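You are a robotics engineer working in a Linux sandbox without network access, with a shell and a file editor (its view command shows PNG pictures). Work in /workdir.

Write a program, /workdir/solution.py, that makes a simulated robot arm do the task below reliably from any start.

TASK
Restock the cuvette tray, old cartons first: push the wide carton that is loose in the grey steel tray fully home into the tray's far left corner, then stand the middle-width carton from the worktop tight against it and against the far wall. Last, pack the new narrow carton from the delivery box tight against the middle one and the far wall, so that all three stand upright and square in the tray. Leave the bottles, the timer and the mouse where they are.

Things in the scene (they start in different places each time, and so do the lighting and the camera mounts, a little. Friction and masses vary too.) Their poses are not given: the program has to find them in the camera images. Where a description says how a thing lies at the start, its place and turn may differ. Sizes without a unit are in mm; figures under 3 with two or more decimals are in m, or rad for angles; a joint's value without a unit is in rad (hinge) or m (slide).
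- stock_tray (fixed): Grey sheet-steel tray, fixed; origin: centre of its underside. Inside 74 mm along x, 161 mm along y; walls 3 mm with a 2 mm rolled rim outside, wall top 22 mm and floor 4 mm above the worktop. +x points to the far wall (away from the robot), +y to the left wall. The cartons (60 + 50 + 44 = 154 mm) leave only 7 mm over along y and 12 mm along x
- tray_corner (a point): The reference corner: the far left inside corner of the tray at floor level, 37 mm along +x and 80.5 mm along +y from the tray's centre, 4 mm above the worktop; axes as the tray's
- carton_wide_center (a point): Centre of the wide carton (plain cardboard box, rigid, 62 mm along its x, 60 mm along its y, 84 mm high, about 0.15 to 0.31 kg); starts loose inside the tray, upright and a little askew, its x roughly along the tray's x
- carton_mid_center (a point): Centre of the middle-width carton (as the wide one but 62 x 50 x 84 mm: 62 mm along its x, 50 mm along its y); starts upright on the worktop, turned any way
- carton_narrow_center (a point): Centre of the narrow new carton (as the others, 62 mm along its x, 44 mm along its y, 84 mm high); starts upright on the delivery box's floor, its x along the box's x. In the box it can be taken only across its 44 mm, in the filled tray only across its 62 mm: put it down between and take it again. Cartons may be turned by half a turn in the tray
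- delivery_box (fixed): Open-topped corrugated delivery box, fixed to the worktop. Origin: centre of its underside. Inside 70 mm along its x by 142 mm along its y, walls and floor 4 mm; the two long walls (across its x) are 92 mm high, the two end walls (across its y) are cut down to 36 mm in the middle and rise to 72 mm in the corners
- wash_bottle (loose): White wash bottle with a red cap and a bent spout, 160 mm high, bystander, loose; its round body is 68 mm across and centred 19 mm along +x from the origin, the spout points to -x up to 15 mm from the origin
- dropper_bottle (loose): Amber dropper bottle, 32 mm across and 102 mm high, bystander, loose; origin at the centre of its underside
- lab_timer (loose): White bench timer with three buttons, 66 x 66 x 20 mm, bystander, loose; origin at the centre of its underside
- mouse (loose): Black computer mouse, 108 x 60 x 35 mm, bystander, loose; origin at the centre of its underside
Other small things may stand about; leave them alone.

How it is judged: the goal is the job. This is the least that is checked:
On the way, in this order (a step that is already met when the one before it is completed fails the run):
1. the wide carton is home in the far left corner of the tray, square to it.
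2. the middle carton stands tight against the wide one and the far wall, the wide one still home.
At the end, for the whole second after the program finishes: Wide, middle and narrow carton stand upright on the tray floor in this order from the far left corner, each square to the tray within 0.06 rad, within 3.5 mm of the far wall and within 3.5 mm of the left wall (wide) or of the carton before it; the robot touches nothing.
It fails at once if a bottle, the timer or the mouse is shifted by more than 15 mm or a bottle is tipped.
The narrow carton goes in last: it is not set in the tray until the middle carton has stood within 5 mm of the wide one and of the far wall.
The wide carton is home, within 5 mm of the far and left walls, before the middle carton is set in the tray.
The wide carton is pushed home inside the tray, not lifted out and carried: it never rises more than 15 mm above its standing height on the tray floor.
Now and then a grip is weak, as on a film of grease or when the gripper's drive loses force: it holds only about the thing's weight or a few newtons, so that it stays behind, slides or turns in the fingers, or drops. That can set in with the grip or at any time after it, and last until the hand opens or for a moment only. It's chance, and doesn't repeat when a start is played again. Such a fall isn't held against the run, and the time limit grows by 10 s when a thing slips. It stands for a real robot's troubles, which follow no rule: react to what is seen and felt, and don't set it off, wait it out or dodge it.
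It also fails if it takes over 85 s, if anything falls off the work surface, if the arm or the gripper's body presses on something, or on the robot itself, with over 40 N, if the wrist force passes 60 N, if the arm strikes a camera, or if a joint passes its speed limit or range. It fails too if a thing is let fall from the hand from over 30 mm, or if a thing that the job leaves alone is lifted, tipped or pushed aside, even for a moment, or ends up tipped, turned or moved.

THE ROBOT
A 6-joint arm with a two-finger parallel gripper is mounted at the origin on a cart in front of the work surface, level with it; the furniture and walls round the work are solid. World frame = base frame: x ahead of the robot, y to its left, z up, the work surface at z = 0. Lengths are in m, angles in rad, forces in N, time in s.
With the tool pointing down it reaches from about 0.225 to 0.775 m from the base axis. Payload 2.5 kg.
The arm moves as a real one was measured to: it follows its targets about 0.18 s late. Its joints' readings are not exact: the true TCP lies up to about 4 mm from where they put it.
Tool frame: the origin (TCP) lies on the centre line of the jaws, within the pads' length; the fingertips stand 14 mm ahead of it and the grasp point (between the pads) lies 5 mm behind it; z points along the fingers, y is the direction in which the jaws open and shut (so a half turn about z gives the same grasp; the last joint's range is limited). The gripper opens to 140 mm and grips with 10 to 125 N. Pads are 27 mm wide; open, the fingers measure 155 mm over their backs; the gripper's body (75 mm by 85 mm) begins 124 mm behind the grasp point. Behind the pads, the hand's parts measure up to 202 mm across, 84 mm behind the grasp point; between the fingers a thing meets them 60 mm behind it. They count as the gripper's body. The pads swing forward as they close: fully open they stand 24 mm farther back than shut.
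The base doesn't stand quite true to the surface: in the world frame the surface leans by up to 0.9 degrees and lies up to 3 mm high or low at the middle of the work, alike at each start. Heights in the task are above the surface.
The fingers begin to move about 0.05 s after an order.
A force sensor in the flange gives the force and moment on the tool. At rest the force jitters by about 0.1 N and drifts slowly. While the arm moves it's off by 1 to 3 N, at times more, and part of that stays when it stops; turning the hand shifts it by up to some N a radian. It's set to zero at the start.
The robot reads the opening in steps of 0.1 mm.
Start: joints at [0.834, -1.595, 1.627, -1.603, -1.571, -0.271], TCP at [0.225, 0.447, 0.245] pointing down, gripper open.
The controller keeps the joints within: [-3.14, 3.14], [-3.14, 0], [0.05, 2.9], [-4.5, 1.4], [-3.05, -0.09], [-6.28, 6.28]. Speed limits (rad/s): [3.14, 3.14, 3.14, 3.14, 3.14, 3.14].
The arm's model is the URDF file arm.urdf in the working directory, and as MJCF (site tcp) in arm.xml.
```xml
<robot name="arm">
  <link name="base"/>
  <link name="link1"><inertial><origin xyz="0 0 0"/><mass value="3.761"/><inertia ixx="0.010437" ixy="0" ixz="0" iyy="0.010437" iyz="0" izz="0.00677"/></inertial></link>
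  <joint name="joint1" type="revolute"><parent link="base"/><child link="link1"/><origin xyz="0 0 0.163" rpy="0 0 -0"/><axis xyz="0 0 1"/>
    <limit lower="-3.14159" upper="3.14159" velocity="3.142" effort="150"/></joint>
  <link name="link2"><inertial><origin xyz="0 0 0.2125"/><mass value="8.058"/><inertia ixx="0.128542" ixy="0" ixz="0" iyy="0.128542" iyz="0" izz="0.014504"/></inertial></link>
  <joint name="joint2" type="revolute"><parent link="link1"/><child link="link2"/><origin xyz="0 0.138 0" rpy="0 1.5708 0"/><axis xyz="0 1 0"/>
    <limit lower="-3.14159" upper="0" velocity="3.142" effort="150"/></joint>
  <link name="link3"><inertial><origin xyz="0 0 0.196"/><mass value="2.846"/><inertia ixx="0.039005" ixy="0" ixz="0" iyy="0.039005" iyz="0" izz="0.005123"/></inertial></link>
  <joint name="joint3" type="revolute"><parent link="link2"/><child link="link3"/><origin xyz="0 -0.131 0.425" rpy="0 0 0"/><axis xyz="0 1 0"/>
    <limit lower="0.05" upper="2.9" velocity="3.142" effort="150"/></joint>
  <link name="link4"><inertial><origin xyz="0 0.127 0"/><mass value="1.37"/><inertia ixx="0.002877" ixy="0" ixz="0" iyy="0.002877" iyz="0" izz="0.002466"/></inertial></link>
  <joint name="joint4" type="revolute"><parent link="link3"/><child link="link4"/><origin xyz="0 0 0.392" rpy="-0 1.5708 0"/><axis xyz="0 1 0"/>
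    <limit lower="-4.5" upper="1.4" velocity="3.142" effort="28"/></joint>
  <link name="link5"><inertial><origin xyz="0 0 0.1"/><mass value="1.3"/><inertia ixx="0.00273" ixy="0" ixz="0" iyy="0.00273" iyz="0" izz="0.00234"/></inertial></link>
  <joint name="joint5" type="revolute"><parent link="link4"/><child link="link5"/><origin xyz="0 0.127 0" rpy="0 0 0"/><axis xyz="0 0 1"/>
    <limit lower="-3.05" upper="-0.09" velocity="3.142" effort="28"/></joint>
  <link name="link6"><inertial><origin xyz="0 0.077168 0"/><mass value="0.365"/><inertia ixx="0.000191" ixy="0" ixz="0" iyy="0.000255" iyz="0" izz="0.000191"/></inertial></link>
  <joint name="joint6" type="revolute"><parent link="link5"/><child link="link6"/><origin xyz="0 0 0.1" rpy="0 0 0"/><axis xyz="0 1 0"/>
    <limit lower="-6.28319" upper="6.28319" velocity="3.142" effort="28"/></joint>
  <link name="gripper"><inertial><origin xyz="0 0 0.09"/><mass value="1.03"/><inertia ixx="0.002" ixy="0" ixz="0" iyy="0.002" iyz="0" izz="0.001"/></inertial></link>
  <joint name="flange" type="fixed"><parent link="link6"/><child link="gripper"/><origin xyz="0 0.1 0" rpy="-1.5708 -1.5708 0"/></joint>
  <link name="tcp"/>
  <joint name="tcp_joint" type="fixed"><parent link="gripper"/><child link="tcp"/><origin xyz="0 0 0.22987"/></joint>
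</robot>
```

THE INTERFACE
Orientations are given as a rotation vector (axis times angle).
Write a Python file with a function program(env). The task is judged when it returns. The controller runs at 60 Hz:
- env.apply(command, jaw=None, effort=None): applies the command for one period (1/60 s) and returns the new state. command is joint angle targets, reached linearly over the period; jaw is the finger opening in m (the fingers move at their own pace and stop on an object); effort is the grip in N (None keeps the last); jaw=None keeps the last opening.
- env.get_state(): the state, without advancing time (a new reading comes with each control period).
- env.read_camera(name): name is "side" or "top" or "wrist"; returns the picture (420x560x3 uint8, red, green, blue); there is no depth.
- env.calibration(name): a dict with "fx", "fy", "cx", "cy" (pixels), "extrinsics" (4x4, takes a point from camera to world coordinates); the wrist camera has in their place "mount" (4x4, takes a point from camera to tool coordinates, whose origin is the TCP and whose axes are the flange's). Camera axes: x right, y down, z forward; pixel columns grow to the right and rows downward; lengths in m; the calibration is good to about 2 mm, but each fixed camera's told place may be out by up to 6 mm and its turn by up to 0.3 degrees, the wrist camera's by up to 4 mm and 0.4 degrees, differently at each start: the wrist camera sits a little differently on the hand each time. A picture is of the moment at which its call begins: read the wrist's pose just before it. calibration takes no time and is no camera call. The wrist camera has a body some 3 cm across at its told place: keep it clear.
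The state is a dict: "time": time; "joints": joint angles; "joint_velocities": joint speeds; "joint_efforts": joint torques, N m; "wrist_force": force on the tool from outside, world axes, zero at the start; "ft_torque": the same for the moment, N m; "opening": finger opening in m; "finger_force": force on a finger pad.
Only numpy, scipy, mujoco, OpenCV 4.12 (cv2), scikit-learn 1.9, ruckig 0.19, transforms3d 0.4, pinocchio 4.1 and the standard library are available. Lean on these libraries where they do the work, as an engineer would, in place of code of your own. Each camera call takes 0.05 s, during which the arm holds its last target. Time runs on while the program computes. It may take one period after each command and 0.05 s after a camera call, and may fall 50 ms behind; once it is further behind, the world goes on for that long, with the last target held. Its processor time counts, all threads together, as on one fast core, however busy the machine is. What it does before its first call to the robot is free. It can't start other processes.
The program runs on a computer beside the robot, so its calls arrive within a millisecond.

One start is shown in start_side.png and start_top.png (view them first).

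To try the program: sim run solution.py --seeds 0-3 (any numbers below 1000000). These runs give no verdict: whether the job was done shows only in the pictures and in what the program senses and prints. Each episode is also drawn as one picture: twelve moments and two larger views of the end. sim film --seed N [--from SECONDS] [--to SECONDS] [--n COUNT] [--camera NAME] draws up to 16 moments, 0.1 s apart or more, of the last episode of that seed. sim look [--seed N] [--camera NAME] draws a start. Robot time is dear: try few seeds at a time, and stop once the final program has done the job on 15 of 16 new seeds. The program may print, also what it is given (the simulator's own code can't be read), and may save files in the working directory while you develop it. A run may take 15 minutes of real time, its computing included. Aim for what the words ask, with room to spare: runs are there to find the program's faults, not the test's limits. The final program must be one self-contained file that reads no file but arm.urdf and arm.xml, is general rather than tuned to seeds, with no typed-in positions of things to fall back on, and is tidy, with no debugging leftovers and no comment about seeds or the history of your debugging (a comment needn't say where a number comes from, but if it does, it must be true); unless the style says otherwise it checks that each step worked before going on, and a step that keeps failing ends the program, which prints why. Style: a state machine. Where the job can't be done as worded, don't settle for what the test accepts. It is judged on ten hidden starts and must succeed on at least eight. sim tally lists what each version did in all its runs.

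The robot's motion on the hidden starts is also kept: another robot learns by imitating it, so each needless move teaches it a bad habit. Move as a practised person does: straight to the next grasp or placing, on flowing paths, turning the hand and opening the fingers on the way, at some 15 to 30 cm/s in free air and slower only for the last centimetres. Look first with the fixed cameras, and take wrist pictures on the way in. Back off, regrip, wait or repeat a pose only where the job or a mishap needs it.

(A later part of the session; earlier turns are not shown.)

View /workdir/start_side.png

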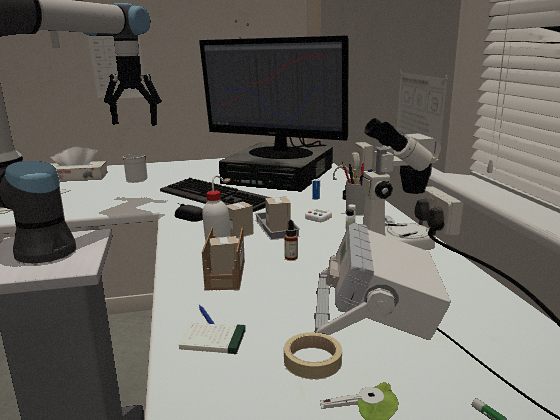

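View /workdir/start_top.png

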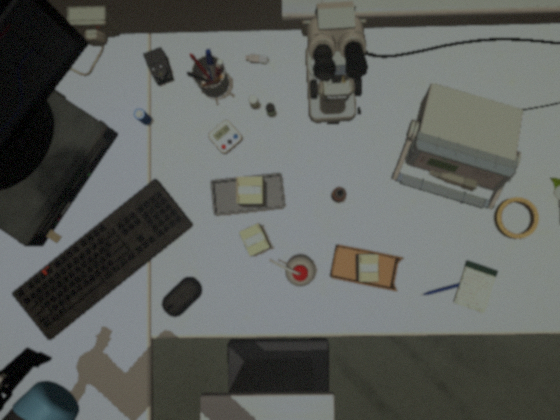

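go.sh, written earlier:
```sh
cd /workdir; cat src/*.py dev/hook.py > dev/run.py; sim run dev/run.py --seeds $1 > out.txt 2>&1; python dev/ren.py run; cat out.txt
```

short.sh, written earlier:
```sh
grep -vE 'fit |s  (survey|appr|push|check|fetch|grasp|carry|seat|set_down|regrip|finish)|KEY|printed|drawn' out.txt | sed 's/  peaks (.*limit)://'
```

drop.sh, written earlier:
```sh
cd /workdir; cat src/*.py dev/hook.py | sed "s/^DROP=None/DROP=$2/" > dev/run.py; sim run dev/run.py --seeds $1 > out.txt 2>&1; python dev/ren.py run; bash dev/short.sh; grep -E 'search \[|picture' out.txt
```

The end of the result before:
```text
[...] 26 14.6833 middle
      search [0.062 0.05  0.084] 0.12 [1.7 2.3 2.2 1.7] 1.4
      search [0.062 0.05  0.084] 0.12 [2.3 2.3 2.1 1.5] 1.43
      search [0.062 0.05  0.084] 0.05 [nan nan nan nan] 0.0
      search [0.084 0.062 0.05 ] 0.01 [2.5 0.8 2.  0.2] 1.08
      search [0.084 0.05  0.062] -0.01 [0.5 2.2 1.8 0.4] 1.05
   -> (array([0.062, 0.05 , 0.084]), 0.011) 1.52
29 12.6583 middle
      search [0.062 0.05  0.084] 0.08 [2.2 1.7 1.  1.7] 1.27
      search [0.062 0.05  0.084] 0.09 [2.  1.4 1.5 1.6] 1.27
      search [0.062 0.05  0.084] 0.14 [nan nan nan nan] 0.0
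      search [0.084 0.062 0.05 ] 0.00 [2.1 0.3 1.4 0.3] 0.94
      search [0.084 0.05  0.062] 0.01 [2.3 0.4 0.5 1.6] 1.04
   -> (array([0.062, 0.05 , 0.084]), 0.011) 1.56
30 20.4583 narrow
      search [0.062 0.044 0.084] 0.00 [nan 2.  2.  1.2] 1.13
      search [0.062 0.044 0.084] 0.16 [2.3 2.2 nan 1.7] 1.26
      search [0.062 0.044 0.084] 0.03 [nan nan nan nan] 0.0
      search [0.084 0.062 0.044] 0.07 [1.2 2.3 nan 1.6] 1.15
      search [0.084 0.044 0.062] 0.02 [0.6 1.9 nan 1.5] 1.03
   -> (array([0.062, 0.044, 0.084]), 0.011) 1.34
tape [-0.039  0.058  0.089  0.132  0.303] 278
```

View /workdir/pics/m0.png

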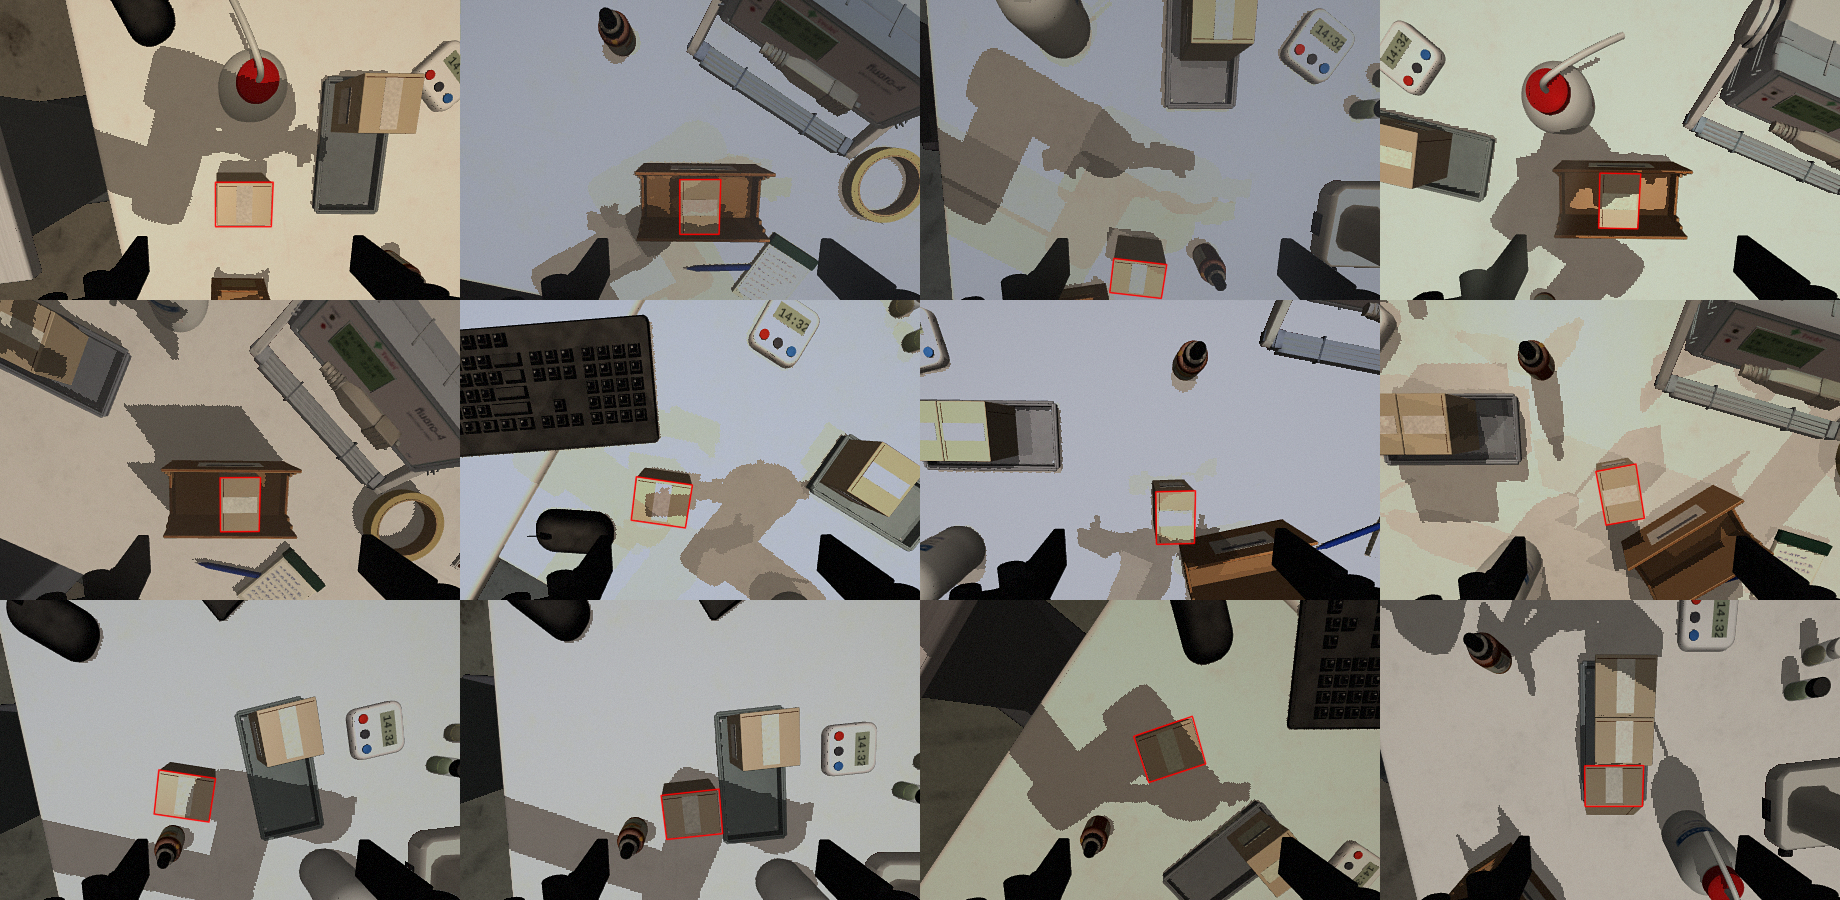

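```bash
cd /workdir && wc -l src/*.py dev/hook.py && cat src/a_head.py src/b_vision.py
```

```bash
cd /workdir && cat src/c_motion.py; cat dev/hook.py dev/go.sh dev/short.sh dev/drop.sh
```

```bash
cd /workdir && sed -n 1,400p src/d_job.py
```

```bash
cd /workdir && sed -n 400,900p src/d_job.py
```

```text
  173 src/a_head.py
  308 src/b_vision.py
  293 src/c_motion.py
  532 src/d_job.py
   38 dev/hook.py
 1344 total
"""Restock the cuvette tray: push the wide carton home, add the middle one, then the narrow one.

The top camera gives a first survey, wrist pictures taken on the way refine it, and the force
sensor finds the walls. The job is the state machine in class Restock.

Everything is worked out in the bench frame, whose plane z = 0 is the worktop. A *spot* is
(x, y, turn) on the worktop. A hand *pose* is (x, y, z, turn, lean) of the TCP: turn is the heading
of the tool's x axis, the side that carries the camera, and lean tips the hand about the jaw axis.
"""
from collections import Counter
from dataclasses import dataclass

import cv2
import mujoco
import numpy as np
import ruckig
from scipy.ndimage import maximum_filter1d
from scipy.optimize import least_squares
from scipy.signal import lfilter
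from scipy.spatial import ConvexHull
from scipy.spatial.transform import Rotation

cv2.setNumThreads(1)

# The worktop as touched with the fingertips: z = height + slope . (x, y) in the base frame.
BENCH_HEIGHT, BENCH_SLOPE = 0.0085, (-0.0143, 0.0014)
WORK_AREA, CELL = np.array([[0.27, -0.46], [0.79, 0.34]]), 0.0025
GRID = np.stack(np.meshgrid(*(np.arange(*ends, CELL) for ends in WORK_AREA.T), indexing='ij'), axis=-1)

CARTON_LENGTH, CARTON_HEIGHT = 0.062, 0.084
CARTON_WIDTHS = {'wide': 0.060, 'middle': 0.050, 'narrow': 0.044}
TRAY_INSIDE, TRAY_OUTSIDE = np.array([0.074, 0.161]), np.array([0.088, 0.175])
TRAY_RIM, TRAY_ROLL, TRAY_FLOOR = 0.022, 0.020, 0.004
BOX_OUTSIDE, BOX_WALL = np.array([0.078, 0.150]), 0.004
BOX_HEIGHT, BOX_CORNERS, BOX_ENDS, BOX_FLOOR = 0.092, 0.072, 0.036, 0.004
WASH_RADIUS, WASH_HEIGHT, CAP_RADIUS = 0.034, 0.160, 0.017
SPOUT_LENGTH, SPOUT_HEIGHT = 0.080, 0.200
DROPPER_RADIUS, DROPPER_HEIGHT = 0.016, 0.102
CLUTTER_HEIGHT = 0.035

FULL_OPENING, PAD_WIDTH, PAD_THICKNESS = 0.140, 0.027, 0.0075
BODY_RADIUS, BODY_START, WRIST_START = 0.043, 0.129, 0.33
CAMERA_SIZE = 0.04

PICTURE_SHAPE = (420, 560)
CLEAR_EDGE, UNSEEN_EDGE = 0.7, 0.5      # edge strengths: a sure edge, and the guess for a hidden one

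PERIOD = 1 / 60
ARM_LAGS = (0.088, 0.035)               # time constants with which the arm follows its targets
FREE_SPEED, NEAR_SPEED, CREEP_SPEED = 0.27, 0.09, 0.007
TOUCH_FORCE, BUMP_FORCE, GRIP_FORCE = 3.0, 14.0, 35.0

MARGIN = 0.014                          # room kept round things on the way
HOVER_HEIGHT = 0.112                    # of the TCP: just above a carton,
TRAVEL_HEIGHT = 0.15                    # on the way with an empty hand,
SEARCH_HEIGHT = 0.22                    # and looking for a lost carton
GRIP_HEIGHT = 0.040                     # of the fingertips above the carton's bottom
JAW_ROOM = 0.022                        # extra opening to get round a carton
STANDOFF = 0.0025                       # from where a contact is felt for
TIGHT_GAP, SQUARE_TURN = 0.0025, 0.035
MAX_TRIES = 6
TIPPING_LEAN = np.pi / 4                # of the hand, either way, to stand up a fallen carton
DOWN = np.array([0.0, 0.0, -1.0])


class Failure(Exception):
    """The job cannot go on."""


class Mishap(Exception):
    """A carton slipped or something was met; the job can be taken up again."""


# ---------------------------------------------------------------------------------- geometry

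def transform(rotation, translation):
    matrix = np.eye(4)
    matrix[:3, :3], matrix[:3, 3] = rotation, translation
    return matrix


BENCH_TO_BASE = transform(
    Rotation.from_rotvec([BENCH_SLOPE[1], -BENCH_SLOPE[0], 0]).as_matrix(), [0, 0, BENCH_HEIGHT])
BASE_TO_BENCH = np.linalg.inv(BENCH_TO_BASE)


def turned(vectors, angle):
    c, s = np.cos(angle), np.sin(angle)
    return np.asarray(vectors) @ np.array([[c, s], [-s, c]])


def to_bench(spot, points):
    return spot[:2] + turned(points, spot[2])


def to_local(spot, points):
    return turned(np.asarray(points) - spot[:2], -spot[2])


def nearest_angle(angle, reference, period=np.pi):
    return angle - period * np.round((angle - reference) / period)


def corners(spot, size):
    return to_bench(spot, np.array([[1, 1], [-1, 1], [-1, -1], [1, -1]]) * size / 2)


def at_height(points, z):
    points = np.asarray(points)
    return np.concatenate([points, np.full(points.shape[:-1] + (1,), z)], axis=-1)


def prism(spot, size, bottom, top):
    return np.vstack([at_height(corners(spot, size), z) for z in (bottom, top)])


def within(spot, size, points=GRID):
    return np.all(np.abs(to_local(spot, points)) < np.asarray(size) / 2, axis=-1)


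def tip_reach(opening):
    """How far the fingertips stand ahead of the TCP: the pads swing back as they open."""
    return 0.014 - 0.024 * (opening / FULL_OPENING) ** 2


def tool_matrix(pose):
    rotation = Rotation.from_euler('ZYX', [pose[3], pose[4], np.pi]).as_matrix()
    return transform(rotation, pose[:3])


def finger_parts(opening):
    """The fingers as convex bodies in the tool frame, each a bar between two cross sections."""
    pad, tip = opening / 2, tip_reach(opening)
    bars = [  # each end: half width, inner y, outer y, z
        ((0.0135, pad, pad + 0.008, tip), (0.0135, pad, pad + 0.014, tip - 0.062)),
        ((0.0135, pad, pad + 0.022, tip - 0.062), (0.0160, pad, pad + 0.034, tip - 0.078)),
        ((0.0160, pad + 0.018, pad + 0.034, tip - 0.078), (0.0160, 0.040, 0.064, -0.145)),
        ((0.0190, pad, pad + 0.014, tip - 0.072), (0.0190, 0.005, 0.020, -0.150)),
    ]
    return [np.array([[x, side * y, z] for half, *ys, z in bar for x in (-half, half) for y in ys])
            for bar in bars for side in (1, -1)]


class Carton:
    """A carton at a spot. Of one that lies on its side, the spot's x axis points to the taped end."""

    def __init__(self, name, base=0.0):
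        self.name, self.spot, self.base = name, None, base
        self.standing_shape = np.array([CARTON_LENGTH, CARTON_WIDTHS[name], CARTON_HEIGHT])
        self.shape = self.standing_shape
        self.in_tray = False    # known to stand flat on the tray's floor

    @property
    def upright(self):
        return self.shape[2] == CARTON_HEIGHT

    @property
    def size(self):
        return self.shape[:2]

    @property
    def face(self):
        """The size of its upper face as the cameras see it, within the bevelled edges."""
        return self.size - 0.0007

    @property
    def top(self):
        return self.base + self.shape[2]

    @property
    def body(self):
        return prism(self.spot, self.size, self.base, self.top)


# ------------------------------------------------------------------------------------ vision

class Camera:
    def __init__(self, calibration, pose):
        self.lens = np.array([[calibration['fx'], 0, calibration['cx']],
                              [0, calibration['fy'], calibration['cy']], [0, 0, 1]])
        self.matrix = self.lens @ np.linalg.inv(pose)[:3]
        self.eye = pose[:3, 3]

    def project(self, points):
        rays = points @ self.matrix[:, :3].T + self.matrix[:, 3]
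        return rays[..., :2] / np.maximum(rays[..., 2:], 1e-3)

    def pixel_size(self, spot, z):
        return np.linalg.norm(self.eye - at_height(spot[:2], z)) / self.lens[0, 0]

    def hidden_by(self, bodies):
        """A mask of the picture that marks what these convex bodies hide."""
        mask = np.zeros(PICTURE_SHAPE, np.uint8)
        for points in bodies:
            hull = cv2.convexHull(np.round(self.project(points)).astype(np.int32))
            cv2.fillConvexPoly(mask, hull, 1)
            cv2.polylines(mask, [hull], True, 1, 5)
        return mask


class View(Camera):
    """A picture as log brightness, yellowness and redness, with the bodies that are in its way.

    Dark lines thinner than crease pixels, like the folds in a carton's top, are wiped out.
    """

    def __init__(self, image, calibration, pose, in_the_way=(), crease=1):
        super().__init__(calibration, pose)
        smooth = cv2.morphologyEx(image, cv2.MORPH_CLOSE, np.ones((crease, crease)))
        red, green, blue = cv2.split(cv2.log(smooth.astype(np.float32) + 12))
        self.tones = cv2.merge([(red + green + blue) / 3, (red + green) / 2 - blue, red - green])
        self.blind = self.hidden_by(in_the_way)

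    def sample(self, points):
        """The tones at a two-dimensional array of points."""
        return cv2.split(cv2.remap(self.tones, np.float32(self.project(points)), None, cv2.INTER_LINEAR,
                                   borderMode=cv2.BORDER_REPLICATE))

    def chart(self, spot, z, cell, counts, blind):
        """The tones at height z on a grid centred on the spot, and where they can be seen."""
        plane = np.array([[*turned([0, cell], spot[2]), 0, 0], [*turned([cell, 0], spot[2]), 0, 0],
                          [*to_bench(spot, -cell * counts), z, 1]])
        warp = (self.matrix @ plane.T, tuple(2 * counts[::-1] + 1))
        tones = cv2.warpPerspective(self.tones, *warp, flags=cv2.WARP_INVERSE_MAP | cv2.INTER_LINEAR)
        hidden = cv2.warpPerspective(blind, *warp, flags=cv2.WARP_INVERSE_MAP, borderValue=1)
        return cv2.split(tones), hidden == 0


def carton_edge(light, yellow, red):
    """A carton's top is brighter than its sides and the tray, and yellower than the worktop."""
    return np.maximum(light, 0) + 2 * np.maximum(yellow, 0) + np.abs(red)


def tray_edge(light, yellow, _):
    """The tray's rim is darker than the worktop, and bluer than a shadow on it."""
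    return np.maximum(-light, 0) + 2 * np.maximum(-yellow, 0)


def box_edge(_, yellow, red):
    """The delivery box is browner than anything round it."""
    return np.maximum(yellow + red, 0)


def summit(scores, k):
    """Where the peak at index k lies between the samples."""
    if k in (0, len(scores) - 1):
        return k
    before, at, after = scores[k - 1:k + 2]
    return k + 0.5 * (before - after) / min(before - 2 * at + after, -1e-9)


@dataclass
class Fit:
    spot: np.ndarray
    score: float
    sides: np.ndarray       # edge strength of the +x, -x, +y and -y side; NaN where hidden

    @property
    def clear(self):
        """How many sides are clearly seen along x and along y."""
        return (self.sides > CLEAR_EDGE).reshape(2, 2).sum(axis=1)

    @property
    def sure(self):
        return self.clear.min() > 0


def match_outline(view, spot, size, z, edge, reach, blind, fill=None):
    """Shifts a level rectangle, by up to reach, onto the edges in the picture.

    With fill, which rates tones from 0 to 1, the rectangle's inside has to look right as well.
    """
    cell = view.pixel_size(spot, z)
    half, spans = size / 2 / cell, np.ceil(np.broadcast_to(reach, 2) / cell).astype(int)
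    counts = spans + half.astype(int) + 3
    tones, seen = view.chart(spot, z, cell, counts, blind)
    shifts = np.mgrid[-spans[0]:spans[0] + 1, -spans[1]:spans[1] + 1] + counts[:, None, None]
    sides, shares = [], []
    for axis in (0, 1):
        length = 2 * int(0.88 * half[1 - axis]) + 1
        window = (1, length) if axis else (length, 1)
        slopes = [cv2.Sobel(tone, -1, axis, 1 - axis, ksize=1) for tone in tones]
        share = cv2.blur(seen.astype(np.float32), window)
        for sign in (1, -1):
            strength = np.log1p(edge(*(-sign * slope for slope in slopes)) / 0.08)
            line = cv2.blur(np.where(seen, strength, UNSEEN_EDGE).astype(np.float32), window)
            where = shifts.astype(np.float32)
            where[axis] += sign * half[axis]
            sides.append(cv2.remap(line, where[1], where[0], cv2.INTER_CUBIC))
            shares.append(cv2.remap(share, where[1], where[0], cv2.INTER_NEAREST))
    scores = np.sqrt(np.maximum(sides, 0)).mean(axis=0)
    if fill:
        filled = cv2.blur(np.float32(fill(*tones) * seen), tuple(2 * half[::-1].astype(int) - 1))
        scores *= np.minimum(filled[tuple(shifts)] / 0.55, 1)
    i, j = np.unravel_index(np.argmax(scores), scores.shape)
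    shift = (np.array([summit(scores[:, j], i), summit(scores[i], j)]) - spans) * cell
    side, share = np.array(sides)[:, i, j], np.array(shares)[:, i, j]
    visible = np.where(share > 0.25, (side - UNSEEN_EDGE * (1 - share)) / np.maximum(share, 0.25), np.nan)
    return Fit(np.r_[to_bench(spot, shift), spot[2]], scores[i, j], visible)


def fit_outline(view, spot, size, z, edge, reach, swing, in_the_way=(), fill=None):
    """Shifts and turns a level rectangle, by up to reach and swing, onto the edges in the picture."""
    blind = view.blind | view.hidden_by(in_the_way)
    pixel = view.pixel_size(spot, z)
    coarse = 3 * pixel / np.max(size)
    for span, half, step in ((reach, swing, coarse), (2 * pixel, 0.7 * coarse, coarse / 3)):
        count = int(round(half / step))
        fits = [match_outline(view, spot + [0, 0, k * step], size, z, edge, span, blind, fill)
                for k in range(-count, count + 1)]
        scores = [fit.score for fit in fits]
        k = int(np.argmax(scores))
        spot = fits[k].spot + [0, 0, (summit(scores, k) - k) * step]
    return Fit(spot, scores[k], fits[k].sides)


def tape_contrast(view, carton):
    """How much less yellow the band across the carton's top is than the cardboard beside it."""
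    local = np.moveaxis(np.mgrid[-0.36:0.36:3j, -0.3:0.3:9j], 0, -1) * carton.size
    left, band, right = np.median(view.sample(at_height(to_bench(carton.spot, local), carton.top))[1], axis=1)
    return (left + right) / 2 - band


def find_fallen(view, carton, box, in_the_way):
    """Finds the carton within a hand's breadth of its spot: standing, in the box, or on either side."""
    light = view.tones[..., 0]
    plain_light, plain_yellow, _ = np.median(view.tones[light > np.median(light)], axis=0)

    def cardboard(light, yellow, _):
        return np.clip((yellow - plain_yellow - 0.04) / 0.08, 0, 1) * np.clip((light - plain_light + 1.35) / 0.25, 0, 1)

    length, width, height = carton.standing_shape
    outside = (carton.spot, 0.11, np.pi / 2, in_the_way + [prism(box, BOX_OUTSIDE, 0, BOX_HEIGHT)])
    best, least = None, 1.0
    for shape, base, (spot, reach, swing, bodies) in (
            (carton.standing_shape, 0.0, outside), (carton.standing_shape, TRAY_RIM / 2, outside),
            (carton.standing_shape, BOX_FLOOR, (box, (0.012, 0.055), 0.25, in_the_way)),
            ([height, length, width], 0.0, outside), ([height, width, length], 0.0, outside)):
        guess = Carton(carton.name, base)
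        guess.shape = np.array(shape)
        fit = fit_outline(view, spot, guess.face, guess.top, carton_edge, reach, swing, bodies, cardboard)
        guess.spot = fit.spot
        DBG(None, view, 'search %s %.2f' % (guess.shape, tape_contrast(view, guess)), fit, carton.spot, guess.size, guess.top)
        taped = tape_contrast(view, guess) > 0.04
        score = fit.score + 0.15 * taped
        if fit.clear.sum() >= 3 and score > least and (taped or not guess.upright):
            best, least = guess, score
    return best


class Overview:
    """The top camera's picture, redrawn as maps of the work area."""

    def __init__(self, view):
        self.view = view
        self.worktop = [np.median(tone[20:-20, 60:-60]) for tone in view.sample(at_height(GRID, 0))]

    def tones(self, z):
        """Brightness and tints, relative to the worktop's, of what lies at height z."""
        return [cv2.GaussianBlur(tone, (0, 0), 0.7) - plain
                for tone, plain in zip(self.view.sample(at_height(GRID, z)), self.worktop)]

    def find_patch(self, what, likeness, least, size, angles=(0,), allowed=True):
        """The spot of the rectangle that stands out most from its surround."""
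        rim = 0.008
        count = int((np.hypot(*size) / 2 + 2 * rim) / CELL)
        cells = np.moveaxis(np.mgrid[-count:count + 1, -count:count + 1], 0, -1) * CELL
        spot = None
        for angle in angles:
            beyond = (np.abs(turned(cells, -angle)) - np.asarray(size) / 2).max(axis=-1)
            inside = np.clip(0.5 - beyond / CELL, 0, 1)
            around = np.clip(0.5 - (beyond - rim) / CELL, 0, 1) - inside
            kernel = (inside / inside.sum() - around / around.sum()).astype(np.float32)
            contrast = np.where(allowed, cv2.filter2D(likeness, -1, kernel), 0)
            k = np.unravel_index(np.argmax(contrast), contrast.shape)
            if contrast[k] > least:
                spot, least = np.r_[GRID[k], angle], contrast[k]
        if spot is None:
            raise Failure(f'the top camera does not show the {what}')
        return spot

    def find_wash_bottle(self):
        """The spot of its red cap, turned the way the spout points."""
        redness = np.clip(self.tones(WASH_HEIGHT - 0.005)[2], 0, 1.5)
        spot = self.find_patch('wash bottle', closed(redness, 0.012), 0.2, [1.8 * CAP_RADIUS] * 2)
        angles = np.arange(0, 2 * np.pi, 0.05)
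        radii = np.linspace(0.006, 0.06, 28)
        heights = np.interp(radii, [0, 0.015, 0.06], [0.185, 0.195, 0.18])
        left, middle, right = (np.array(self.view.sample(np.array([
            np.c_[spot[:2] + turned(np.c_[radii, np.full_like(radii, side)], angle), heights]
            for angle in angles]))) for side in (-0.007, 0, 0.007))
        ridge = np.minimum(np.abs(middle - left), np.abs(middle - right))
        ridge *= (middle - left) * (middle - right) > 0
        notch = np.maximum(middle[2].max(axis=0) - middle[2], 0)[:, radii < 0.8 * CAP_RADIUS]
        spot[2] = angles[np.argmax(ridge.sum(axis=0).mean(axis=1) + 0.3 * notch.mean(axis=1))]
        return spot

    def find_dropper(self, allowed):
        light, _, red = self.tones(0.6 * DROPPER_HEIGHT)
        amber = np.clip(-light, 0, 0.8) + 2 * np.clip(red, 0, 0.4)
        return self.find_patch('dropper bottle', amber, 0.3, [1.8 * DROPPER_RADIUS] * 2, allowed=allowed)

    def find_box(self):
        _, yellow, red = self.tones(BOX_HEIGHT / 2)
        brown = closed(np.clip(yellow + red, 0, 1), 0.03)
        spot = self.find_patch('delivery box', brown, 0.05, BOX_OUTSIDE + 0.004, np.arange(-1.55, 1.55, 0.1))
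        return fit_outline(self.view, spot, BOX_OUTSIDE + 0.004, BOX_HEIGHT / 2, box_edge, 0.02, 0.1).spot

    def find_tray(self, box):
        middle = np.r_[WORK_AREA.mean(axis=0), 0]
        fit = fit_outline(self.view, middle, TRAY_OUTSIDE, TRAY_ROLL, tray_edge, (0.2, 0.25), 0.6,
                          [prism(box, BOX_OUTSIDE, 0, BOX_HEIGHT)])
        if not fit.sure:
            raise Failure('the top camera does not show the tray')
        return fit.spot

    def find_contained(self, name, holder, floor):
        """The carton that stands in the tray or in the box: its top is the brightest thing there."""
        carton = Carton(name, floor)
        light, yellow, red = self.tones(carton.top)
        pale = np.minimum(light, 0) + 0.5 * np.clip(yellow, 0, 0.2) - np.maximum(red - 0.1, 0)
        spot = self.find_patch(f'{name} carton', pale, 0.05, carton.size,
                               holder[2] + np.linspace(-0.2, 0.2, 5), within(holder, [0.04, 0.115]))
        carton.spot = fit_outline(self.view, spot, carton.size, carton.top, carton_edge, 0.008, 0.15).spot
        return carton

    def find_loose(self, name, allowed):
        """The carton that stands on the worktop."""
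        carton = Carton(name)
        light, yellow, _ = self.tones(carton.top)
        tan = np.clip(yellow, 0, 0.2) * np.clip((light + 0.45) / 0.25, 0, 1)
        angles = np.arange(0, np.pi, 0.4)
        spot = self.find_patch(f'{name} carton', closed(tan, 0.02), 0.02, carton.size, angles, allowed)
        fit = fit_outline(self.view, spot, carton.size, carton.top, carton_edge, 0.025, np.pi / 2)
        carton.spot = fit.spot
        return carton

    def clutter(self):
        """Where anything dark or with an outline lies on the worktop."""
        tones = self.tones(0.01)
        slope = sum(np.hypot(cv2.Sobel(t, -1, 1, 0, ksize=1), cv2.Sobel(t, -1, 0, 1, ksize=1)) for t in tones)
        return closed(((slope > 0.12) | (tones[0] < -0.7)).astype(np.uint8), 0.03) > 0


def true_mount(image, calibration, opening):
    """The wrist camera's mount, corrected so that the fingertips appear where they are."""
    told = np.array(calibration['mount'])
    grey = image.mean(axis=2, dtype=np.float32)
    pad, tip = opening / 2, tip_reach(opening)
    inner = [([x, side * pad, tip], [0, -side, 0]) for side in (1, -1) for x in np.linspace(-0.006, 0.01, 9)]
    front = [([PAD_WIDTH / 2, side * (pad + y), tip], [1, 0, 0]) for side in (1, -1) for y in (0.002, 0.004, 0.006)]

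    def moved(change):
        return told @ transform(Rotation.from_rotvec(change[3:] / 500).as_matrix(), change[:3] / 1000)

    def misses(change, points, pixels, ways):
        expected = Camera(calibration, moved(change)).project(points)
        return np.r_[((expected - pixels) * ways).sum(axis=1) / 0.5, change / 2]

    change = np.zeros(6)
    for marks in (inner, inner + front, inner + front):
        points, outward = np.array(marks).transpose(1, 0, 2)
        across = points[:, None] + np.arange(-0.008, 0.008, 0.0005)[:, None] * outward[:, None]
        lines = Camera(calibration, moved(change)).project(across)
        greys = cv2.remap(grey, np.float32(lines), None, cv2.INTER_LINEAR)
        off_finger = np.minimum(greys, greys.min(axis=1, keepdims=True) + 40)
        leaving = maximum_filter1d(np.gradient(off_finger, axis=1), 3, axis=1) > 8
        rises = np.gradient(greys, axis=1) * leaving
        places = np.array([summit(rise, int(np.argmax(rise))) for rise in rises])
        steps = (lines[:, -1] - lines[:, 0]) / (lines.shape[1] - 1)
        seen = rises.max(axis=1) > 8
        sightings = [points, lines[:, 0] + places[:, None] * steps, steps / np.linalg.norm(steps, axis=1)[:, None]]
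        change = least_squares(misses, change, loss='soft_l1', args=[part[seen] for part in sightings]).x
    return moved(change)


def closed(chart, gap):
    """The map with its dips narrower than gap filled in."""
    disc = cv2.getStructuringElement(cv2.MORPH_ELLIPSE, (int(gap / CELL) | 1,) * 2)
    return cv2.morphologyEx(chart, cv2.MORPH_CLOSE, disc)
```

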